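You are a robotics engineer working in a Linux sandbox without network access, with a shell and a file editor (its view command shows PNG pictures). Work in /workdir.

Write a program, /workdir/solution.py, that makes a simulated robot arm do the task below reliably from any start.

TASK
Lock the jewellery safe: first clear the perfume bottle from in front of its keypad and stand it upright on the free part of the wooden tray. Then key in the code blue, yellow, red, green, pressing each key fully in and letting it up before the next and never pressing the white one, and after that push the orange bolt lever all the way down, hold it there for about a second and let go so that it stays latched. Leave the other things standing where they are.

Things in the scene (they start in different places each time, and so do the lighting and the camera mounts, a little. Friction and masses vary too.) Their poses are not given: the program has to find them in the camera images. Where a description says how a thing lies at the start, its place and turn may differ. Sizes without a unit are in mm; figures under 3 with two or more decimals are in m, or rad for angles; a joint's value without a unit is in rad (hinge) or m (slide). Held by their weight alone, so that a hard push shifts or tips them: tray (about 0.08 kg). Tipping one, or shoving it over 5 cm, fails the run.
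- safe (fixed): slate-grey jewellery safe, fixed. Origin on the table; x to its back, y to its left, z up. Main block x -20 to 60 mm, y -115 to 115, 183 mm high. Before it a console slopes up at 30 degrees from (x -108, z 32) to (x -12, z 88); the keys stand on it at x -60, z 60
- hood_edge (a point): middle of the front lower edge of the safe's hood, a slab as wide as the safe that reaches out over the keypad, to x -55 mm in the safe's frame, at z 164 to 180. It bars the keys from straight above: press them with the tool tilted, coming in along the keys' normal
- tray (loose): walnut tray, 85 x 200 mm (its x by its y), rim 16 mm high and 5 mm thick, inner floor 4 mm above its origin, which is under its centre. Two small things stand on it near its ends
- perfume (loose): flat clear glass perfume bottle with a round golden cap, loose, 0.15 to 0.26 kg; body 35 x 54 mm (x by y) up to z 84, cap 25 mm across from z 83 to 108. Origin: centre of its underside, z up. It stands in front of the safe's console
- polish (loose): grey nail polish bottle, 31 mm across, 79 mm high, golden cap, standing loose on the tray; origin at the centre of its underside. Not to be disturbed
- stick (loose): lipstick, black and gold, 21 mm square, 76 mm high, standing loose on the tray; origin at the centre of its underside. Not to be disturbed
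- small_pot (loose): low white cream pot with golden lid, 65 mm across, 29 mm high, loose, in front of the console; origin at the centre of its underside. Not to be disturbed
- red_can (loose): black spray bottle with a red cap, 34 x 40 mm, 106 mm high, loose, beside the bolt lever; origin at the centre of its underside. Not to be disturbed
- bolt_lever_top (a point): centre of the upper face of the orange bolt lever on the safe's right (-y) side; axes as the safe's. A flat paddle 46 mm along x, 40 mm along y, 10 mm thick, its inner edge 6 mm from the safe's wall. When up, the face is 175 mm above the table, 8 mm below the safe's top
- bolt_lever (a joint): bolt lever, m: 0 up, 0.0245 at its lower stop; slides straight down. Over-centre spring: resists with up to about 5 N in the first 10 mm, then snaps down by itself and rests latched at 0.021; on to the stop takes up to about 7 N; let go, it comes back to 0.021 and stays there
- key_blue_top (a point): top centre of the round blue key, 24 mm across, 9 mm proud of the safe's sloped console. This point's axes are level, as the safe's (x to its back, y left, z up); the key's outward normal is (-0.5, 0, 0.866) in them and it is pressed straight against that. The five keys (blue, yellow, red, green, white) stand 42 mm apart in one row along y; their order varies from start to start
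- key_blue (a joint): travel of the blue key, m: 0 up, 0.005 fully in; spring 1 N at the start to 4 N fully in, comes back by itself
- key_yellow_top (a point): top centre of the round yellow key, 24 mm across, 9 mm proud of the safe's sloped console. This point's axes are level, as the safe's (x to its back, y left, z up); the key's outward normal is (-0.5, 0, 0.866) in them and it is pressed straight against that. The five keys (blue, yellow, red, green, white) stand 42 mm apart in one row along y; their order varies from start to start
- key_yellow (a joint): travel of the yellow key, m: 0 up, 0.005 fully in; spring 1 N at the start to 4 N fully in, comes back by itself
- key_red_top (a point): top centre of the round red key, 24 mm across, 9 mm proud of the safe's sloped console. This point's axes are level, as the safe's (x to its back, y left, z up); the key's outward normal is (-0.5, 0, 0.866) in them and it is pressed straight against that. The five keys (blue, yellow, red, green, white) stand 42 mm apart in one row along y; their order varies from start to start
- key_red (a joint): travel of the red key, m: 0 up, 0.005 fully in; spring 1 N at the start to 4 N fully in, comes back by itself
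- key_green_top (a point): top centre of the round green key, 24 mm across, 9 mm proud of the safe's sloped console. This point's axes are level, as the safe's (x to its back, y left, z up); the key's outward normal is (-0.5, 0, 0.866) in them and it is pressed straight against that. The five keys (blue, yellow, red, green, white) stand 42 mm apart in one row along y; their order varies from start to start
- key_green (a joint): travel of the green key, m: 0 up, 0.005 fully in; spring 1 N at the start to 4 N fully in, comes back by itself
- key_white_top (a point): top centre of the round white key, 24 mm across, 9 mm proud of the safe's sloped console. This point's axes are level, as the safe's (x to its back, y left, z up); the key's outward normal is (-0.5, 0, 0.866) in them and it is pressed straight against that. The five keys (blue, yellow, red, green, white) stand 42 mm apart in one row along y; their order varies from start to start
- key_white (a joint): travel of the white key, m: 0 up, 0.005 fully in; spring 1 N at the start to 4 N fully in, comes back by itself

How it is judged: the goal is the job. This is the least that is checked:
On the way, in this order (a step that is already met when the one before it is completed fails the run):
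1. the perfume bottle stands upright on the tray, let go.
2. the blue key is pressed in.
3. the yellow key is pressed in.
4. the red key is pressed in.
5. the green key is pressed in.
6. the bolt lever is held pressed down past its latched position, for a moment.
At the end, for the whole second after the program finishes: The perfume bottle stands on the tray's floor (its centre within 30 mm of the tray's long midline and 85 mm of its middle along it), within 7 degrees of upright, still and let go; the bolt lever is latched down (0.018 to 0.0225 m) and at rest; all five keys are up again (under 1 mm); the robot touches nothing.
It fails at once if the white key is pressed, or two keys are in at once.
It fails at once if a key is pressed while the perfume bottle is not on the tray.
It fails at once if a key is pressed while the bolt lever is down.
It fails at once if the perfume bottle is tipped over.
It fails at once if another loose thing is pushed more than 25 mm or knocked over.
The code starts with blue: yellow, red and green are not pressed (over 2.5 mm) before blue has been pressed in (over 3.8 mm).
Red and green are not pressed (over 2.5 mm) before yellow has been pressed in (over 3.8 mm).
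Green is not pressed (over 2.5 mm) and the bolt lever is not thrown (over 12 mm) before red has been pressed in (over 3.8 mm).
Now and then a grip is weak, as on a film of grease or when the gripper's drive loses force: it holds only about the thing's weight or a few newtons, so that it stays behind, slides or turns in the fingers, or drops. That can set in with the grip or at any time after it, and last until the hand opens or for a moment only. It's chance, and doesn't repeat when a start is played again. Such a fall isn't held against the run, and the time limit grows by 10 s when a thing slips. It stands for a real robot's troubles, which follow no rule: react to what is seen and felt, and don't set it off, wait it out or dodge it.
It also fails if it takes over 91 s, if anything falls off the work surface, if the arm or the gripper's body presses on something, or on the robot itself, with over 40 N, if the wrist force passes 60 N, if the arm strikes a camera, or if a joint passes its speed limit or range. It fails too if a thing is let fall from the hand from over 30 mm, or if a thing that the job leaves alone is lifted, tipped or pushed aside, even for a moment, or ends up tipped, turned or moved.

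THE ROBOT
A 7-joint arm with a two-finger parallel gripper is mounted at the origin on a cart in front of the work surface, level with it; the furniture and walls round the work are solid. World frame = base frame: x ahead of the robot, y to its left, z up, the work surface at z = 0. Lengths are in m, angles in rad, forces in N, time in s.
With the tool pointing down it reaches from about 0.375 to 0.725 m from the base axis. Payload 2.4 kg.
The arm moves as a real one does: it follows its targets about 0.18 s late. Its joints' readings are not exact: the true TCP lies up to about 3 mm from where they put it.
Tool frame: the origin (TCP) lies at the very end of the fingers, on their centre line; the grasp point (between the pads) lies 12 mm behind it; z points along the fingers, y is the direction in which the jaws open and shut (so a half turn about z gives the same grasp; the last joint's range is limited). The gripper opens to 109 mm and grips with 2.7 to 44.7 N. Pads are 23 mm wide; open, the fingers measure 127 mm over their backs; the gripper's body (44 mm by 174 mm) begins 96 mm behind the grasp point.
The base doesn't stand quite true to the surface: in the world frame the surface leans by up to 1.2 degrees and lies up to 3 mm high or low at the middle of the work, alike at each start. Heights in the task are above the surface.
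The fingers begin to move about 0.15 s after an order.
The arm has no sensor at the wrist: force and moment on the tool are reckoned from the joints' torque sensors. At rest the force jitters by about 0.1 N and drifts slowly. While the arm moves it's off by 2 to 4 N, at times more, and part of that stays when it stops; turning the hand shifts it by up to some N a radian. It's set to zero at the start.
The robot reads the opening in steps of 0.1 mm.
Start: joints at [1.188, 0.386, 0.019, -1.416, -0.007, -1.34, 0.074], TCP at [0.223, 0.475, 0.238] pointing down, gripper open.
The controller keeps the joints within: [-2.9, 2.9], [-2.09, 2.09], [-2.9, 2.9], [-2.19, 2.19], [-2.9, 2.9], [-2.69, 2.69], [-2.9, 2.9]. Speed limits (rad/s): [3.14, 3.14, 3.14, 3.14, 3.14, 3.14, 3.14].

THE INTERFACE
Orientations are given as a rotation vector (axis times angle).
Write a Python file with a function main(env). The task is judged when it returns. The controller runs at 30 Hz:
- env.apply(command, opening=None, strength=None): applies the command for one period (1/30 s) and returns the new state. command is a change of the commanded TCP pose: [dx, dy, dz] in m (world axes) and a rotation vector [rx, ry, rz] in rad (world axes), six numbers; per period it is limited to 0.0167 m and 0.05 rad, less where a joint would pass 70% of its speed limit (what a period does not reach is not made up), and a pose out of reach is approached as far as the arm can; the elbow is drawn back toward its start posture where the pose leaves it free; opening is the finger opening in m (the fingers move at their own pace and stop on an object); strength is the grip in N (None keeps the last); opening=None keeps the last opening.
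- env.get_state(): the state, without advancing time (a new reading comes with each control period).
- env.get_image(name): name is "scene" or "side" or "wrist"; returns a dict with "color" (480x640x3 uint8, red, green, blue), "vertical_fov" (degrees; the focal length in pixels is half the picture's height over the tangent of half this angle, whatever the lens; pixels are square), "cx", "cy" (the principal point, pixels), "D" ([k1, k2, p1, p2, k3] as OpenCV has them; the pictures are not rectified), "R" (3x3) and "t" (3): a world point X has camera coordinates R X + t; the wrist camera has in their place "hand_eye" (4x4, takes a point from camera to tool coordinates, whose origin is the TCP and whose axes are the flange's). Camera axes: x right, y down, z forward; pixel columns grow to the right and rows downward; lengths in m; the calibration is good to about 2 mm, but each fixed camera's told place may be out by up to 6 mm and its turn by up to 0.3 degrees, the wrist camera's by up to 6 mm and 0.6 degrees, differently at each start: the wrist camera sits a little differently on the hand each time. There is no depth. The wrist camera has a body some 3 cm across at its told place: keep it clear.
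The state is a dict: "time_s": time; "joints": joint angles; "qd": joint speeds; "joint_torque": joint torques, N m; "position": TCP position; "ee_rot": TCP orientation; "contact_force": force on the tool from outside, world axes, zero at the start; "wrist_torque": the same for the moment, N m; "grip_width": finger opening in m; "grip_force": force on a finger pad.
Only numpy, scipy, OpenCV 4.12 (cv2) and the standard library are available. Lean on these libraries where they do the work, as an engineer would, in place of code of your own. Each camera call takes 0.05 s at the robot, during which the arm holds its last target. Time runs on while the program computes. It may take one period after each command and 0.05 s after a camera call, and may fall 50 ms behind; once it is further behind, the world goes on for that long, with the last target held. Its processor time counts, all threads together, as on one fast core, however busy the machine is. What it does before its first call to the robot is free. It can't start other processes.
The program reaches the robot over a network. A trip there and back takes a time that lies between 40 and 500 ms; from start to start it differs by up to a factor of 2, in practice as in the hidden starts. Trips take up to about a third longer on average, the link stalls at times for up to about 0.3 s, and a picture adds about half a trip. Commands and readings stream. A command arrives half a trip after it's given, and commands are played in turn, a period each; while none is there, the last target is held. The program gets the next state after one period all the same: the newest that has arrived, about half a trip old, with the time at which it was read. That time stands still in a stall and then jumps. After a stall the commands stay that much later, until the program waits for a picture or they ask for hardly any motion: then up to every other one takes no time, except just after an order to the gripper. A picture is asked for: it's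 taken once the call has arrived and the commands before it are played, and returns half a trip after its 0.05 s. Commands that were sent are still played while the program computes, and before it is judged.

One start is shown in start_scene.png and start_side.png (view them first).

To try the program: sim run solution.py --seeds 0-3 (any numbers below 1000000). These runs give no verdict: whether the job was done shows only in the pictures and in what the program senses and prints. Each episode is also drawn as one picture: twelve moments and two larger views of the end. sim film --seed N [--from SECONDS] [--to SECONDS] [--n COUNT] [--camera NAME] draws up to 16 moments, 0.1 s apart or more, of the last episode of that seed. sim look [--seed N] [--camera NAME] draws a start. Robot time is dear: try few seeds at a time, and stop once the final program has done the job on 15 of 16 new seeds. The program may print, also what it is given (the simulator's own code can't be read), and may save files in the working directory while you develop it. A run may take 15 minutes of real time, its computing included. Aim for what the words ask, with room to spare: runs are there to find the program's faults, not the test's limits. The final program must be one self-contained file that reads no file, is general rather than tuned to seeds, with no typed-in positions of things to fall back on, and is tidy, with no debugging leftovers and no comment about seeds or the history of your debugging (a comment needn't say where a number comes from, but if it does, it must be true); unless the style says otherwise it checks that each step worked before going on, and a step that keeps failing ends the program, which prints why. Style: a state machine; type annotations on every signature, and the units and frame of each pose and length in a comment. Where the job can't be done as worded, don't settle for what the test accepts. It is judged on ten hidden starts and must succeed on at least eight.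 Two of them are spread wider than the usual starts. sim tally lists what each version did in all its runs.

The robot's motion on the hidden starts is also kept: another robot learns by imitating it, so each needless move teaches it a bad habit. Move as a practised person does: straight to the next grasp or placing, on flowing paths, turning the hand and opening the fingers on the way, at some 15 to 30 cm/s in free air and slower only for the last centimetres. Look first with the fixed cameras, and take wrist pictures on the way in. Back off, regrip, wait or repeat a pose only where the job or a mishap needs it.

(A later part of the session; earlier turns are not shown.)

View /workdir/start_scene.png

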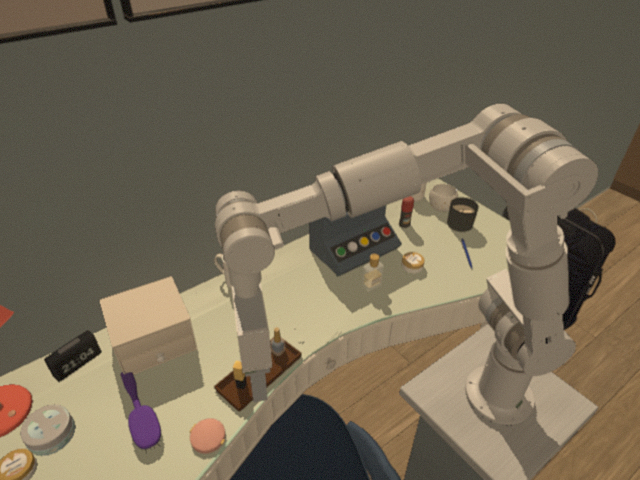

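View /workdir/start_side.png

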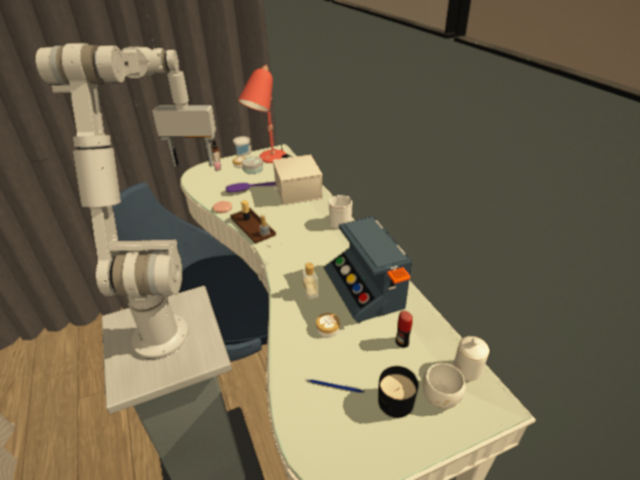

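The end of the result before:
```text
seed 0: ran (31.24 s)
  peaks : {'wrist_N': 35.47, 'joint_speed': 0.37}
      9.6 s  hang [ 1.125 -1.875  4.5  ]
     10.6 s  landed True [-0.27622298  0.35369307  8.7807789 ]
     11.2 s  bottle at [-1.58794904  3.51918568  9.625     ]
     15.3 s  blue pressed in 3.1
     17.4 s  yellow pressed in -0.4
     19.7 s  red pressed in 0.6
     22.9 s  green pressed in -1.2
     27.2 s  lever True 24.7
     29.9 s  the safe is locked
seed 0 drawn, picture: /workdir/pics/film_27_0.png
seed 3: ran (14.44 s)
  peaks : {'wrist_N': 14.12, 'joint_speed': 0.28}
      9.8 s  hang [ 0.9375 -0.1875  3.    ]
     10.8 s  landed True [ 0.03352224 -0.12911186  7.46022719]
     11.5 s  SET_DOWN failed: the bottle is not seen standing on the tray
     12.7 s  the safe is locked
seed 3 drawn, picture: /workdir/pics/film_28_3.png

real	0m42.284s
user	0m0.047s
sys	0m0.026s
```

View /workdir/pics/film_27_0.png

```bash
cd /workdir; cat > dev/show.py <<'E'
import pickle,sys,numpy as np,cv2
rows=[]
for s in sys.argv[1:]:
    d=pickle.load(open(f'data/run_{s}.pkl','rb'))
    r=[cv2.resize(p[1]['color'],(480,360),interpolation=cv2.INTER_AREA) for p in d['pics'][3:]]
    r+=[r[0]*0]*(-len(r)%4)
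    rows+=[np.hstack(r[i:i+4]) for i in range(0,len(r),4)]
cv2.imwrite('pics/m.png',np.vstack(rows)[:,:,::-1])
E
cat > dev/tr.py <<'E'
import pickle,sys,numpy as np
np.set_printoptions(precision=1,suppress=True,linewidth=200)
d=pickle.load(open(f'data/run_{sys.argv[1]}.pkl','rb'));a,b,n=map(float,sys.argv[2:5])
print(d['job'],d['mount'])
for i,(p,o,s) in enumerate(d['log']):
    if a<s['time_s']<b and i%n==0: print(round(s['time_s'],2),s['position']*1e3,(p-s['position'])*1e3,s['contact_force'],round(s['grip_width']*1e3,1),round(s['grip_force'],1))
E
python3 dev/show.py 0 3; python3 dev/tr.py 0 4 30 3
```

View /workdir/pics/m.png

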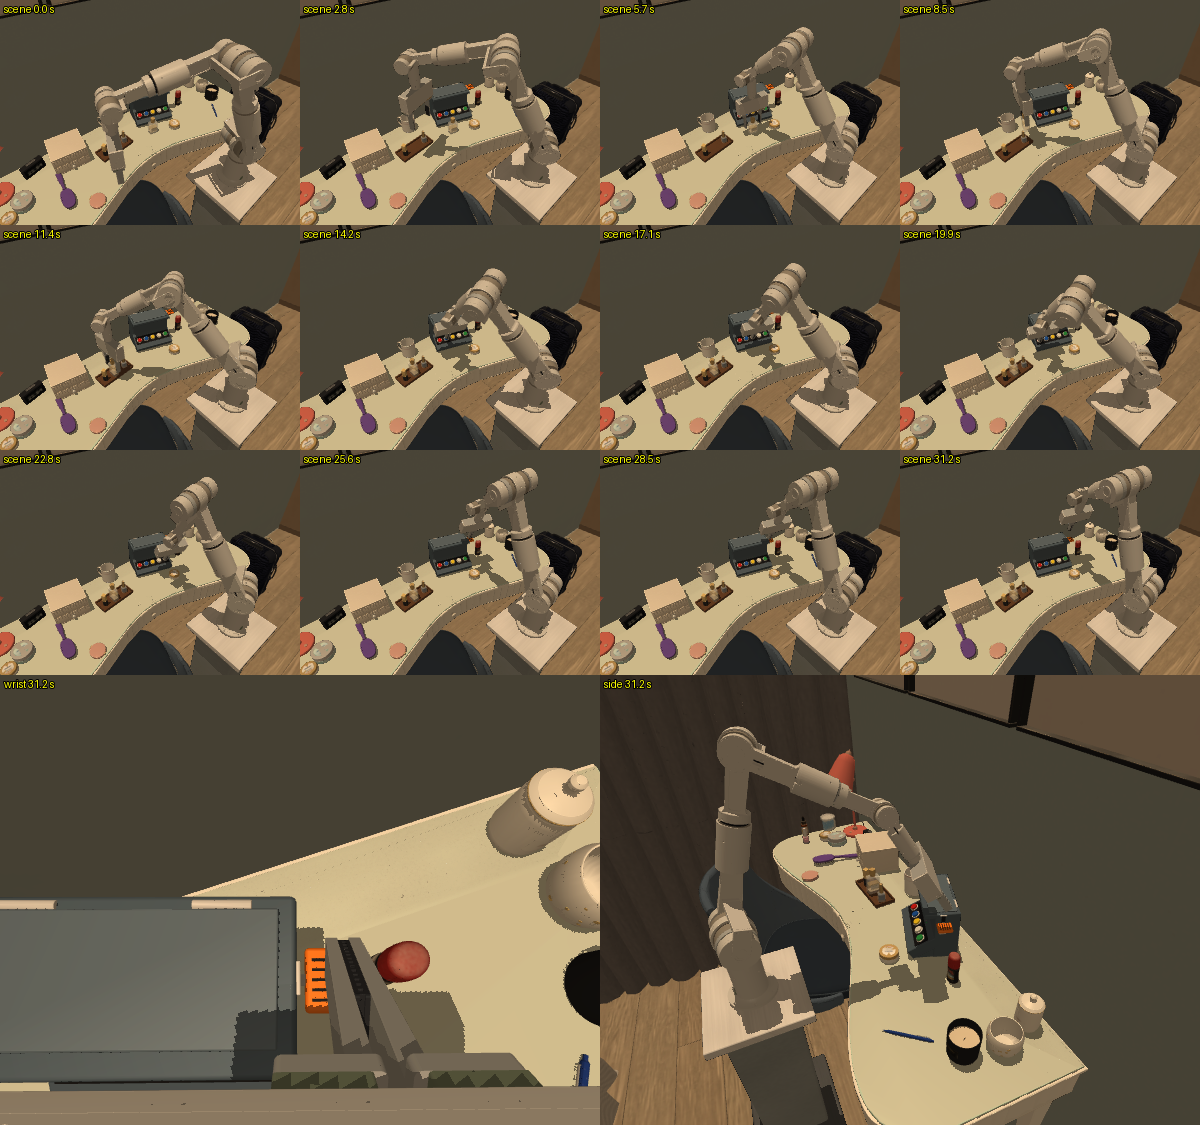

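```text
{'keys_left': [], 'key_depth_error': np.float64(0.0021341417923878216), 'safe': (array([ 0.6,  0. , -0. ]), np.float64(-0.33766431503804795)), 'tray': (array([ 0.5,  0.3, -0. ]), np.float64(0.08322527663977039)), 'bottle': (array([ 0.5,  0.1, -0. ]), -0.20943951023931956), 'lever_up': array([ 0.6, -0.1,  0.2]), 'spot': array([ 0.5,  0.3, -0. ]), 'slots': {'blue': 3, 'yellow': 2, 'red': 4, 'green': 0}, 'width': 0.052704, 'hold_offset': array([0., 0., 0.])} [ 0. -0.  0.]
4.06 [474.4  87.7 188.2] [ -0.4   1.9 -30.5] [ 4.7 -5.7  0.1] 108.9 0.0
4.16 [474.3  86.7 176.1] [ -0.3   2.8 -22.1] [ 4.9 -5.8 -0.1] 108.9 0.0
4.26 [474.5  87.2 166.8] [ -0.4   2.4 -15.3] [ 6.5 -7.9 -0.7] 108.9 0.0
4.36 [474.6  88.1 160.4] [ -0.6   1.4 -10.4] [ 4.  -7.3 -2.1] 108.9 0.0
4.68 [474.7  88.5 152.1] [-0.5  1.6 -6.7] [ 3.9 -7.   0.1] 108.9 0.0
4.78 [474.8  88.5 151.8] [  0.1   3.  -17.7] [ 4.2 -7.2  0.2] 108.9 0.0
4.88 [475.   88.7 150. ] [  0.6   4.6 -31.6] [ 4.4 -6.8  0.2] 106.6 0.0
4.98 [475.4  89.4 143.9] [  0.8   5.1 -41.2] [ 4.5 -7.9  0.3] 94.2 0.0
5.08 [475.9  90.8 132.5] [  0.6   4.5 -45.7] [ 4.5 -6.3  0.3] 85.4 0.0
5.18 [476.7  92.5 118.1] [ -0.   3. -47.] [ 3.3 -7.5  0.6] 84.1 0.0
5.28 [477.5  94.2 102.6] [ -0.9   1.4 -43.5] [ 4.9 -6.3 -0.7] 84.0 0.0
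5.38 [477.7  95.4  86.9] [ -1.1   0.2 -35.5] [ 5.2 -5.1  0.9] 84.0 0.0
5.48 [477.6  95.9  72.3] [ -0.9  -0.4 -25.7] [ 5.3 -5.8 -1.3] 84.0 0.0
5.58 [477.4  95.9  61.1] [ -0.7  -0.4 -17.7] [ 4.2 -6.1 -0.7] 84.0 0.0
5.68 [477.3  95.5  53.5] [ -0.7   0.  -12.1] [ 4.7 -7.3 -0.8] 84.0 0.0
5.78 [477.3  95.2  48.5] [-0.7  0.3 -8. ] [ 4.9 -5.5 -0.2] 84.0 0.0
5.88 [477.4  95.   45.5] [-0.7  0.5 -5. ] [ 5.7 -5.3 -0.6] 84.0 0.0
5.97 [477.4  94.7  43.4] [-0.7  0.8 -2.9] [ 5.2 -6.4  0.1] 84.0 0.0
6.08 [477.4  94.5  42.5] [-0.7  1.  -2. ] [ 5.  -5.2 -0.7] 80.8 0.0
6.18 [477.4  94.4  42.1] [-0.7  1.1 -1.6] [ 5.3 -5.2 -0.8] 67.0 0.0
6.28 [477.3  94.3  41.8] [-0.6  1.2 -1.3] [ 5.  -5.5  0.7] 52.8 33.9
6.38 [477.3  94.3  41.7] [-0.6  1.2 -0.4] [ 5.4 -5.1  4.3] 52.7 34.6
6.48 [477.2  94.3  41.7] [-0.6  1.2  6.4] [ 5.2 -5.3  7. ] 52.7 34.6
6.58 [477.2  94.3  41.7] [-0.6  1.2 20.2] [ 5.2 -5.3  4.8] 52.7 34.6
6.67 [476.8  94.3  42.5] [-0.1  1.2 40.2] [ 5.5 -4.2 -3.3] 52.7 34.6
6.78 [473.1  93.3  50.1] [ 3.6  2.3 57.4] [ 2.3 -6.8 -3.1] 52.7 34.6
6.88 [475.3  93.4  65.1] [ 1.9  5.6 61.2] [ 6.  -5.6 -3.1] 52.7 34.6
6.98 [476.   93.4  85.9] [ 2.7 13.8 53.1] [ 4.  -5.6 -4.1] 52.7 34.6
7.08 [476.6  94.  107.8] [ 4.2 26.6 39.1] [ 4.9 -5.8 -2.5] 52.7 34.6
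7.17 [477.4  95.6 122.9] [ 6.1 41.2 26.7] [ 5.6 -5.8 -2. ] 52.7 34.6
7.28 [478.3 104.6 138. ] [ 7.6 46.2 11.7] [ 5.2 -6.8 -2.3] 52.7 34.6
7.38 [480.7 117.8 145.5] [ 7.3 45.7  4.2] [ 5.7 -6.  -2.5] 52.7 34.6
7.47 [483.6 131.7 149.5] [ 6.5 43.8  0.2] [ 5.4 -4.6 -2.1] 52.7 34.6
7.58 [486.6 148.  151.5] [ 5.4 38.9 -1.8] [ 5.2 -3.9 -3.2] 52.7 34.6
7.67 [487.9 161.3 151.8] [ 5.9 36.9 -2.1] [ 2.6 -1.7 -2.6] 52.7 34.6
7.78 [490.2 173.8 151.9] [ 5.5 35.4 -2.2] [ 3.3 -1.4 -3. ] 52.7 34.6
7.88 [492.  185.6 151.9] [ 5.5 34.8 -2.2] [ 1.9 -1.8 -2.2] 52.7 34.6
7.98 [493.8 197.  152. ] [ 5.6 34.8 -2.2] [ 2.2 -1.4 -1.6] 52.7 34.6
8.07 [495.6 207.3 152. ] [ 5.9 36.5 -2.3] [ 2.2 -0.  -3. ] 52.7 34.6
8.18 [497.7 219.2 152. ] [ 5.8 37.3 -2.3] [ 0.9 -1.1 -2.1] 52.7 34.6
8.28 [499.8 230.2 152. ] [ 6.1 40.3 -2.3] [-0.2  0.2 -1.8] 52.7 34.6
8.37 [501.6 239.7 152. ] [ 7.2 47.4 -2.3] [-0.2 -0.8 -3. ] 52.7 34.6
8.48 [504.  253.4 152.1] [ 8.3 54.9 -3.2] [-0.8 -0.6 -2.1] 52.7 34.6
8.58 [507.2 266.  152.1] [ 7.9 59.3 -8.3] [-2.6 -0.4 -3.4] 52.7 34.6
8.68 [511.7 280.7 152. ] [  5.   54.2 -17.1] [-3.3 -0.8 -3.1] 52.7 34.6
8.78 [515.2 301.5 149.9] [  2.1  37.1 -27.8] [-3.7 -0.6 -0.9] 52.7 34.6
8.88 [516.9 318.  145. ] [  0.4  20.7 -35.2] [-3.9  0.6 -2.9] 52.7 34.6
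8.98 [515.4 334.3 134.8] [  1.9   4.4 -32.8] [-5.   1.8 -1.1] 52.7 34.6
9.07 [517.7 338.1 124.4] [ -0.3   0.6 -27.5] [-3.9 -0.3 -1.7] 52.7 34.6
9.18 [519.  337.  112.5] [ -1.7   1.7 -18.8] [-4.2  0.  -0.8] 52.7 34.6
9.28 [519.7 335.1 105.1] [ -2.4   3.6 -13.4] [-4.2  0.5 -0.5] 52.7 34.6
9.61 [518.1 337.1  93.3] [-0.8  1.7 -3.4] [-4.5 -1.2 -2.1] 52.7 34.6
9.71 [517.1 339.5  92.6] [ 0.  -0.4 -9.6] [-4.2 -2.1 -2.4] 52.7 34.6
9.8 [516.4 340.9  92.4] [  0.4  -1.3 -21.1] [-3.8 -1.5 -1.6] 52.7 34.6
9.91 [517.  340.5  89.4] [ -0.5  -0.4 -29.4] [-4.1 -0.7  0.5] 52.7 34.6
10.01 [517.6 339.2  81.3] [ -1.3   1.3 -29.1] [-5.5 -0.2 -2.5] 52.7 34.6
10.11 [517.8 338.   70.4] [ -1.6   2.6 -23.1] [-4.6  1.2 -0.2] 52.7 34.6
10.21 [518.1 337.   60.5] [ -1.9   3.6 -16.4] [-4.6 -0.8 -2.9] 52.7 34.6
10.31 [517.2 337.7  53.4] [ -1.    2.8 -11.3] [-4.  -0.5 -1.4] 52.7 34.6
10.41 [516.9 339.   48.8] [-0.6  1.6 -7.6] [-4.1  0.7 -1.9] 52.7 34.6
10.51 [516.6 339.6  46.4] [-0.4  0.9 -5.2] [-5.5  0.6  3.2] 52.7 34.6
10.61 [516.5 339.7  46.3] [-0.3  0.9 -1.3] [-7.2 -1.2 12.5] 52.7 34.6
10.7 [516.5 339.6  46.2] [-0.3  1.  -1.2] [-7.3 -1.2 14.7] 52.7 34.6
10.8 [516.5 339.6  46.3] [-0.3  0.9 -1.3] [-6.6 -1.  11.2] 52.7 34.6
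10.9 [516.5 339.6  46.3] [-0.3  1.  -1.3] [-4.   1.1  0.6] 53.7 0.0
11.23 [516.7 338.9  46.2] [-0.5  1.6 -0.3] [-4.8  0.1 -1.8] 82.5 0.0
11.33 [516.8 339.2  46.3] [-0.5  1.4  6.5] [-5.4 -0.2 -2. ] 82.7 0.0
11.43 [516.7 339.2  46.5] [-0.5  1.3 20.2] [-5.1  0.2 -2.1] 82.7 0.0
11.53 [516.2 339.   47.7] [-0.   1.5 40. ] [-4.7  0.6 -2. ] 82.7 0.0
11.62 [516.  338.9  55.5] [ 0.3  1.7 56.5] [-4.9  0.3 -1.5] 82.7 0.0
11.72 [516.5 339.2  70.4] [ 0.  -1.8 59.2] [-3.4  0.1 -1.9] 82.7 0.0
11.82 [517.1 339.5  91.2] [  0.  -10.   49.2] [-3.8  0.1 -1.5] 82.7 0.0
11.93 [518.2 339.8 114.1] [  0.1 -23.   31.7] [-2.8  1.1 -0.6] 81.1 0.0
12.02 [517.2 337.8 127.9] [  2.7 -39.3  17.8] [-4.5 -1.6 -1.4] 71.4 0.0
12.13 [517.7 330.5 141.7] [  3.6 -48.6   2. ] [-3.7  1.9 -0.4] 54.7 0.0
12.23 [519.5 314.5 146.4] [  3.  -47.1  -4.4] [-3.5  1.2  0.8] 40.0 0.0
12.32 [520.3 297.5 146.7] [  3.3 -43.5  -6.3] [-4.   2.3  0.1] 26.6 0.0
12.43 [523.2 279.  145.6] [  1.5 -37.5  -6.7] [-0.7  0.8 -0.7] 12.0 0.0
12.53 [525.  262.1 144. ] [  0.8 -32.7  -6.5] [-1.   2.  -0.7] 1.4 0.0
12.63 [525.9 248.9 142.5] [  0.9 -31.3  -6.4] [-1.4  0.6  0.5] 0.4 0.0
12.73 [526.9 236.9 141. ] [  0.9 -31.1  -6.4] [-0.4  0.9  0.7] 0.4 0.0
12.82 [527.7 226.  139.7] [  1.  -31.9  -6.4] [ 1.8 -0.6  1. ] 0.4 0.0
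12.93 [528.6 214.3 138.2] [  1.2 -32.2  -6.4] [ 2.8 -0.5  0.4] 0.4 0.0
13.03 [529.5 201.7 136.6] [  1.4 -32.   -6.2] [ 2.7 -0.4  0.7] 0.4 0.0
13.12 [530.3 190.9 135.3] [  1.6 -34.1  -6.5] [ 2.4 -1.6  1.4] 0.4 0.0
13.23 [531.6 178.  135.3] [  1.5 -35.2  -8.2] [ 3.1 -1.8  1.8] 0.4 0.0
13.32 [532.5 166.8 134.2] [  2.  -39.6  -8.9] [ 2.1 -2.6  2.4] 0.4 0.0
13.43 [533.6 152.7 132.3] [  2.8 -44.2  -9.8] [ 3.4 -2.9  1.8] 0.4 0.0
13.53 [534.5 140.3 130.6] [  5.9 -49.2 -15. ] [ 3.8 -2.4  2.8] 0.4 0.0
13.62 [535.4 126.8 128.4] [ 11.1 -47.1 -23.5] [ 4.6 -5.1  1.6] 0.4 0.0
13.73 [538.2 107.6 124.1] [ 15.7 -33.7 -32.6] [ 5.3 -5.7  2.9] 0.4 0.0
13.83 [542.5  93.1 117. ] [ 17.  -21.2 -35.7] [ 3.3 -6.5  3.4] 0.4 0.0
13.93 [548.2  82.3 108. ] [ 15.1 -11.8 -33.9] [ 3.2 -7.5  2.9] 0.4 0.0
14.03 [555.5  73.   95.8] [ 10.7  -3.5 -26.8] [ 4.1 -5.3  2.9] 0.4 0.0
14.13 [560.7  69.9  85.9] [  7.4  -1.  -20.4] [ 3.9 -6.4  2.7] 0.4 0.0
14.23 [564.3  68.8  77.7] [  5.1  -0.4 -14.8] [ 2.7 -6.5  3.7] 0.4 0.0
14.32 [566.6  68.1  72.2] [  3.8  -0.1 -11.1] [ 4.1 -7.   2.7] 0.4 0.0
14.43 [568.3  67.6  67.8] [ 2.8  0.2 -8. ] [ 4.1 -7.6  3.3] 0.4 0.0
14.53 [569.7  67.1  64.6] [ 1.5  0.7 -4.8] [ 3.8 -7.2  3.8] 0.4 0.0
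14.63 [570.6  66.7  62.7] [ 0.8  1.  -3.2] [ 3.5 -7.2  3.4] 0.4 0.6
14.73 [571.1  66.6  61.7] [ 0.8  1.  -3.3] [ 3.  -6.4  3.7] 0.4 0.9
14.82 [571.2  66.5  61.5] [ 1.2  0.8 -4.1] [ 2.9 -6.8  3.9] 0.4 1.0
14.93 [571.7  66.4  60.7] [ 1.1  0.8 -3.9] [ 2.9 -6.8  4.3] 0.4 1.2
15.02 [572.1  66.2  59.9] [ 1.2  0.8 -4. ] [ 2.2 -6.6  5. ] 0.4 1.5
15.13 [572.6  66.   58.9] [ 1.1  0.8 -3.9] [ 0.6 -7.   6.5] 0.4 1.8
15.22 [572.8  66.   58.5] [ 1.3  0.7 -4.2] [-1.7 -7.9 11. ] 0.4 4.2
15.33 [572.9  66.   58.3] [ 0.1  1.1 -2. ] [-5.9 -8.2 17.3] 0.4 8.0
15.42 [573.   66.   58.1] [-4.3  2.7  6.1] [-11.5  -6.8  23.5] 0.4 12.2
15.53 [573.1  65.9  58.1] [-10.    3.3  15.8] [-13.3  -6.4  25.3] 0.4 13.6
15.63 [572.6  66.   59.1] [-14.5  -1.4  20.2] [ 2.6 -5.3  3.9] 0.4 1.8
15.73 [569.3  67.7  65.8] [-15.7 -13.4  14.9] [ 5.9 -7.1  2.2] 0.4 0.0
15.83 [564.1  69.7  73.9] [-14.7 -28.6   6.2] [ 2.5 -7.2  3.6] 0.4 0.0
15.93 [558.8  64.4  79.1] [-10.  -31.3  -2.8] [ 4.7 -4.   2.2] 0.4 0.0
16.02 [554.4  53.4  81.4] [ -2.8 -23.2 -11.1] [ 5.2 -7.1  3.1] 0.4 0.0
16.13 [551.   39.5  80.8] [  2.9 -10.2 -14.8] [ 3.3 -6.2  3.1] 0.4 0.0
16.23 [550.9  30.1  77.4] [  4.4  -1.2 -14.1] [ 3.4 -7.1  5. ] 0.4 0.0
16.33 [553.2  28.   73.3] [  3.1   0.5 -11.7] [ 2.4 -6.3  4.4] 0.4 0.0
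16.4 [554.4  27.6  70.3] [ 2.3  0.8 -9.5] [ 3.4 -7.   2.5] 0.4 0.0
16.53 [555.9  27.2  65.6] [ 0.8  1.1 -4.9] [ 5.  -6.6  2.6] 0.4 0.0
16.62 [556.4  27.1  63.7] [ 0.6  1.1 -3.4] [ 3.8 -5.9  2.8] 0.4 0.0
16.73 [556.7  27.   62.7] [ 0.8  1.  -3.4] [ 3.3 -5.7  3.2] 0.4 0.5
16.83 [557.   27.   62.2] [ 1.2  0.9 -4. ] [ 3.7 -5.9  3.7] 0.4 0.6
16.93 [557.3  26.8  61.5] [ 1.2  0.9 -4. ] [ 4.6 -7.   4.6] 0.4 0.9
17.02 [557.8  26.7  60.6] [ 1.1  0.9 -4. ] [ 3.5 -7.3  5.4] 0.4 1.2
17.13 [558.3  26.5  59.7] [ 1.1  0.9 -3.9] [ 2.9 -6.7  6.9] 0.4 1.5
17.22 [558.7  26.4  59. ] [ 1.2  0.9 -4. ] [ 2.3 -6.5  6.5] 0.4 1.7
17.32 [559.1  26.3  58.3] [ 1.2  0.8 -4.2] [-1.  -7.3 11.2] 0.4 4.8
17.43 [559.2  26.3  58. ] [ 0.1  1.2 -2. ] [-5.7 -7.9 18.7] 0.4 9.2
17.53 [559.3  26.2  57.8] [-4.2  2.7  6. ] [-11.1  -7.   24.8] 0.4 13.5
17.63 [559.3  26.3  57.8] [-9.2  5.9 16. ] [-11.6  -6.9  24.9] 0.4 13.7
17.73 [558.7  26.3  59.2] [-9.4 12.7 19.9] [ 3.  -4.9  3.5] 0.4 1.6
17.83 [554.9  28.6  66.2] [-2.2 22.4 14.1] [ 4.4 -6.1  2. ] 0.4 0.0
17.92 [551.3  31.8  72.5] [ 7.8 37.3  7.9] [ 4.7 -7.   2.5] 0.4 0.0
18.03 [551.1  40.8  78.9] [15.  48.3  1.5] [ 4.8 -7.4  3.7] 0.4 0.0
18.12 [554.7  51.7  81.9] [16.5 51.1 -2.1] [ 5.  -7.3  2.1] 0.4 0.0
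18.23 [560.7  70.1  82.7] [15.1 38.8 -6.9] [ 3.8 -8.3  2.7] 0.4 0.0
18.32 [566.6  88.5  82.7] [ 13.   20.8 -13. ] [ 4.3 -8.9  3.1] 0.4 0.0
18.38 [569.   97.6  82.3] [ 12.9  10.9 -16.6] [ 3.9 -5.6  4.4] 0.4 0.0
18.53 [576.3 107.8  77. ] [  7.    0.2 -14.1] [ 4.7 -6.4  4.6] 0.4 0.0
18.63 [578.6 108.8  73. ] [  5.7  -1.1 -11.8] [ 3.6 -6.1  2.1] 0.4 0.0
18.73 [580.9 108.2  69.8] [ 3.9 -0.7 -9.3] [ 2.8 -6.2  1.9] 0.4 0.0
18.83 [582.7 107.2  66.6] [ 2.   0.3 -6.2] [ 3.9 -6.2  2.9] 0.4 0.0
18.93 [584.1 106.   64.4] [ 0.6  1.5 -4. ] [ 5.6 -7.5  3.2] 0.4 0.0
19.03 [585.1 105.2  62.8] [ 0.2  2.1 -3.4] [ 4.  -7.4  4. ] 0.4 0.7
19.12 [585.3 105.2  62.4] [ 0.5  2.  -4.1] [ 3.6 -7.3  4.3] 0.4 0.9
19.23 [585.5 105.1  62.1] [ 0.8  1.9 -4.6] [ 2.6 -7.1  4. ] 0.4 1.0
19.33 [586.1 105.2  61.7] [ 0.4  1.8 -4.5] [ 0.5 -7.6  3.6] 0.4 1.1
19.43 [586.5 105.   60.9] [ 0.4  1.8 -4.5] [ 0.7 -7.8  4. ] 0.4 1.4
19.53 [587.  104.9  60. ] [ 0.4  1.7 -4.5] [ 1.6 -7.6  5.5] 0.4 1.7
19.63 [587.2 104.8  59.5] [ 0.5  1.7 -4.6] [ 1.7 -7.3  6.5] 0.4 1.9
19.73 [587.4 104.7  59.2] [ 0.6  1.7 -4.7] [-2.7 -6.9 12.9] 0.4 5.5
19.83 [587.4 104.7  59.1] [-1.7  2.4 -0.6] [-6.1 -7.7 17.7] 0.4 8.4
19.93 [587.5 104.7  59. ] [-7.1  4.3  9.3] [-8.3 -8.2 21.2] 0.4 10.3
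20.02 [587.5 104.7  58.9] [-12.7   3.   17.8] [-9.9 -8.1 23.7] 0.4 11.7
20.13 [587.4 104.7  59.2] [-17.5  -4.2  21.4] [-3.5 -7.3 14.4] 0.4 6.2
20.23 [585.1 106.2  63.1] [-20.5 -20.3  17.8] [ 4.  -8.7  2.6] 0.4 0.5
20.32 [580.8 109.2  69.6] [-23.5 -44.4  11.3] [ 5.5 -7.   3.2] 0.4 0.0
20.43 [574.3 107.5  77.5] [-25.9 -67.7   3.4] [ 6.4 -6.5  1.9] 0.4 0.0
20.53 [568.7  96.6  80.7] [-29.1 -82.    0.2] [ 5.  -5.9  3.3] 0.4 0.0
20.63 [562.7  77.6  82.3] [-31.7 -87.4  -1.5] [ 4.6 -6.1  1.3] 0.4 0.0
20.73 [555.   54.6  82.7] [-30.7 -83.4  -1.8] [ 3.8 -5.7  4.7] 0.4 0.0
20.82 [547.9  34.1  82.8] [-27.2 -75.4  -3.2] [ 4.1 -6.8  3.4] 0.4 0.0
20.93 [538.5   7.   82.8] [-16.9 -54.6  -8.2] [ 3.5 -5.5  1.4] 0.4 0.0
21.03 [529.8 -19.7  82.8] [ -5.4 -29.7 -13.9] [ 5.2 -8.2  2. ] 0.4 0.0
21.13 [524.2 -35.9  82.2] [  2.2 -14.1 -17. ] [ 4.5 -7.2  2.9] 0.4 0.0
21.22 [522.4 -45.   80.1] [  5.4  -5.5 -17.2] [ 5.  -6.3  4.4] 0.4 0.0
21.33 [523.9 -50.7  75.9] [  4.7  -0.1 -14.5] [ 3.6 -5.9  3.9] 0.4 0.0
21.42 [525.5 -51.6  71.7] [  3.2   0.7 -10.8] [ 5.4 -5.7  3.6] 0.4 0.0
21.53 [526.6 -51.9  66.7] [ 2.2  1.1 -5.7] [ 4.  -6.1  2.2] 0.4 0.0
21.63 [527.1 -52.1  63.8] [ 1.7  1.3 -2.9] [ 4.5 -6.9  1.3] 0.4 0.0
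21.73 [528.2 -52.1  62.7] [ 1.2  1.  -2.9] [ 4.5 -5.9  2.1] 0.4 0.0
21.83 [528.8 -52.   62.5] [ 1.1  0.7 -3.7] [ 4.7 -5.6  3. ] 0.4 0.0
21.93 [529.2 -51.8  62.4] [ 1.   0.4 -4.2] [ 4.5 -6.1  3.6] 0.4 0.0
22.03 [529.5 -51.8  61.9] [ 0.9  0.4 -4. ] [ 3.3 -5.7  4.4] 0.4 0.5
22.13 [530. -52.  61.] [ 0.8  0.4 -3.9] [ 3.  -6.1  4.1] 0.4 0.9
22.15 [530.1 -52.   60.9] [ 1.   0.3 -4.3] [ 3.  -5.9  4.5] 0.4 0.9
22.15 [530.1 -52.   60.9] [ 1.   0.3 -4.3] [ 3.  -5.9  4.5] 0.4 0.9
22.43 [531.  -52.3  59.2] [ 0.5  0.5 -3.3] [ 2.6 -5.2  5.4] 0.4 1.5
22.52 [531.3 -52.4  58.8] [ 0.8  0.4 -3.9] [ 2.4 -5.5  5.6] 0.4 1.6
22.63 [531.5 -52.5  58.3] [ 1.   0.3 -4.2] [ 2.  -5.9  5.5] 0.4 1.8
22.73 [531.6 -52.5  58.2] [ 1.   0.3 -4.2] [ 1.9 -6.1  5.3] 0.4 1.8
22.83 [531.8 -52.6  57.8] [ 1.   0.3 -4.1] [-1.1 -4.9 10.7] 0.4 4.6
22.93 [532.  -52.6  57.5] [-0.2  0.7 -2. ] [-7.7 -2.6 20.3] 0.4 10.7
23.02 [532.  -52.6  57.3] [-4.7  2.3  6.3] [-11.8  -1.9  27.1] 0.4 14.5
23.12 [532.1 -52.6  57.2] [-12.4   5.   20.5] [-13.9  -1.6  30.2] 0.4 16.2
23.23 [532.1 -52.7  57.2] [-21.8   6.1  40.2] [-16.   -0.6  32.5] 0.4 17.8
23.32 [531.9 -52.6  57.5] [-28.4   1.3  61.1] [-7.  -3.9 20. ] 0.4 10.4
23.42 [530.4 -52.1  60.4] [-31.3  -9.7  81.1] [ 4.6 -5.2  3.9] 0.4 1.0
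23.52 [524.5 -51.   72.2] [-29.6 -22.7  92.9] [ 5.1 -7.2  1.6] 0.4 0.0
23.63 [515.5 -48.5  90.2] [-24.  -35.   94.7] [ 3.8 -7.2  3.1] 0.4 0.0
23.72 [509.5 -48.4 106.5] [-17.6 -42.9  92. ] [ 4.9 -6.5  1.5] 0.4 0.0
23.81 [504.4 -54.8 126.4] [ -6.4 -43.3  80.6] [ 4.9 -5.6  2.3] 0.4 0.0
23.93 [499.  -67.9 155.3] [ 11.1 -36.7  55.7] [ 5.2 -4.8  2.2] 0.4 0.0
24.02 [495.7 -77.3 174.5] [ 33.6 -34.2  36.6] [ 5.5 -6.   2.2] 0.4 0.0
24.06 [494.9 -80.2 180.6] [ 56.6 -39.   30.6] [ 3.6 -7.4  1.3] 0.4 0.0
24.06 [494.9 -80.2 180.6] [ 73.  -44.8  28.9] [ 3.6 -7.4  1.3] 0.4 0.0
24.32 [ 505.8 -100.1  208.9] [ 72.4 -28.6  -6. ] [ 2.5 -7.1  3.8] 0.4 0.0
24.43 [ 521.8 -107.9  212.6] [ 61.3 -22.5 -20. ] [ 3.7 -7.1  3.5] 0.4 0.0
24.52 [ 534.5 -113.   213.1] [ 49.5 -17.7 -29.7] [ 2.7 -5.5  2.7] 0.4 0.0
24.62 [ 552.7 -118.1  213.2] [ 31.4 -12.6 -37. ] [ 4.4 -6.8  2.8] 0.4 0.0
24.73 [ 567.6 -124.1  210.6] [ 16.4  -6.6 -40. ] [ 2.8 -6.5  4.3] 0.4 0.0
24.82 [ 576.5 -129.   204.3] [  7.5  -1.7 -38.1] [ 4.9 -6.7  2.9] 0.4 0.0
24.93 [ 583.6 -132.   194.8] [  0.5   1.3 -32. ] [ 5.3 -5.8  2.9] 0.4 0.0
25.02 [ 585.2 -132.1  186.9] [ -1.2   1.4 -26.7] [ 4.8 -7.5  2.5] 0.4 0.0
25.13 [ 585.3 -131.9  178.6] [ -1.2   1.2 -20.5] [ 5.  -6.5  2.5] 0.4 0.0
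25.23 [ 585.4 -131.8  173.3] [ -1.3   1.1 -16.9] [ 1.1 -6.6  7.3] 0.4 2.2
25.33 [ 585.3 -131.8  169. ] [ -1.3   1.1 -13.4] [ 2.1 -5.7  6.3] 0.4 1.6
25.43 [ 584.8 -131.7  164.4] [-0.8  1.  -8.9] [ 4.6 -6.2  3.9] 0.4 0.0
25.53 [ 584.7 -131.5  161.4] [-0.7  0.8 -5.9] [ 3.4 -7.   4.5] 0.4 0.0
25.63 [ 584.8 -131.5  159.4] [-0.7  0.8 -4.2] [ 4.2 -7.1  3.9] 0.4 0.0
25.73 [ 584.8 -131.5  157.9] [-0.7  0.8 -3.9] [ 4.3 -6.6  5. ] 0.4 0.0
25.83 [ 584.8 -131.6  157.2] [-0.7  0.9 -4.4] [ 4.1 -6.7  4.9] 0.4 0.0
25.93 [ 584.7 -131.7  156.6] [-0.7  1.  -4.6] [ 4.1 -6.9  4.8] 0.4 0.0
26.03 [ 584.7 -131.7  156.1] [-0.6  1.  -4.6] [ 4.5 -6.4  5.6] 0.4 0.0
26.12 [ 584.7 -131.7  155.5] [-0.6  1.  -4.6] [ 4.5 -6.9  5.2] 0.4 0.0
26.22 [ 584.7 -131.6  154.8] [-0.6  0.9 -4.7] [ 3.9 -7.4  3.8] 0.4 0.0
26.33 [ 584.8 -131.5  154. ] [-0.7  0.8 -4.6] [ 3.5 -7.3  3.8] 0.4 0.3
26.42 [ 584.8 -131.5  153.5] [-0.8  0.8 -4.7] [ 2.5 -7.6  4.7] 0.4 0.7
26.52 [ 584.8 -131.5  153. ] [-0.8  0.8 -4.7] [ 2.1 -7.2  5.7] 0.4 1.1
26.62 [ 584.9 -131.5  152.5] [-0.8  0.8 -4.7] [ 1.4 -7.9  5.9] 0.4 1.6
26.73 [ 584.9 -131.5  151.9] [-0.8  0.8 -4.6] [ 1.  -7.5  7. ] 0.4 2.2
26.83 [ 584.9 -131.5  151.4] [-0.8  0.8 -4.6] [ 0.8 -7.7  8.5] 0.4 2.7
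26.92 [ 584.9 -131.5  151. ] [-0.9  0.8 -4.7] [-0.  -7.6  8.9] 0.4 3.1
26.92 [ 584.9 -131.5  151. ] [-0.9  0.8 -4.8] [-0.  -7.6  8.9] 0.4 3.1
27.12 [ 585.  -131.5  150.7] [-0.9  0.8 -4.4] [-2.6 -6.3 13.2] 0.4 5.4
27.23 [ 585.  -131.6  150.6] [-1.   0.9 -4.8] [-4.1 -5.2 15.7] 0.4 6.6
27.33 [ 585.1 -131.6  150.5] [-1.   0.9 -4.8] [-5.3 -4.7 17.6] 0.4 7.7
27.43 [ 585.1 -131.6  150.5] [-1.   0.9 -4.9] [-5.7 -4.5 18.9] 0.4 8.1
27.53 [ 585.1 -131.6  150.5] [-1.   0.9 -4.9] [-6.  -4.4 19.3] 0.4 8.3
27.63 [ 585.1 -131.6  150.5] [-1.   0.9 -4.8] [-7.  -3.9 20.4] 0.4 8.9
27.73 [ 585.1 -131.6  150.4] [-1.   0.9 -4.7] [-7.5 -3.8 21. ] 0.4 9.2
27.83 [ 585.1 -131.6  150.4] [-1.   0.9 -4.6] [-8.1 -3.7 21.3] 0.4 9.4
27.93 [ 585.1 -131.6  150.4] [-1.   0.9 -4.5] [-8.2 -3.7 21.7] 0.4 9.5
28.03 [ 585.1 -131.6  150.4] [-1.   0.9 -4.4] [-8.2 -3.7 21.8] 0.4 9.5
28.13 [ 585.1 -131.6  150.4] [-1.   0.9 -4.3] [-8.1 -3.7 21.5] 0.4 9.4
28.22 [ 585.1 -131.6  150.4] [-1.   0.9 -4.2] [-8.  -3.8 21.1] 0.4 9.3
28.33 [ 585.1 -131.6  150.4] [-1.   0.9 -4.1] [-7.5 -4.  20.6] 0.4 9.0
28.42 [ 585.1 -131.6  150.5] [-1.   0.9  0.5] [-7.4 -3.9 20.4] 0.4 8.8
28.42 [ 585.1 -131.6  150.5] [-1.   0.9 12.2] [-7.4 -3.9 20.4] 0.4 8.8
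28.42 [ 585.1 -131.6  150.5] [-1.   0.9 27.2] [-7.4 -3.9 20.4] 0.4 8.8
28.73 [ 585.1 -131.6  150.5] [-1.   0.9 41. ] [-6.4 -4.1 18.7] 0.4 8.1
28.82 [ 584.9 -131.5  150.7] [-0.9  0.8 49.9] [-1.5 -5.6 11.3] 0.4 4.6
28.93 [ 584.4 -131.5  153.5] [-0.3  0.8 52.9] [ 6.1 -7.3  3.7] 0.4 0.3
29.03 [ 582.8 -131.7  163.1] [ 1.2  1.  47.1] [ 3.5 -7.   1.9] 0.4 0.0
29.13 [ 583.3 -131.9  176.9] [ 0.8  1.2 35.7] [ 4.8 -6.7  2.8] 0.4 0.0
29.23 [ 583.5 -131.9  189.6] [ 0.6  1.2 24.5] [ 4.5 -7.3  1.5] 0.4 0.0
```

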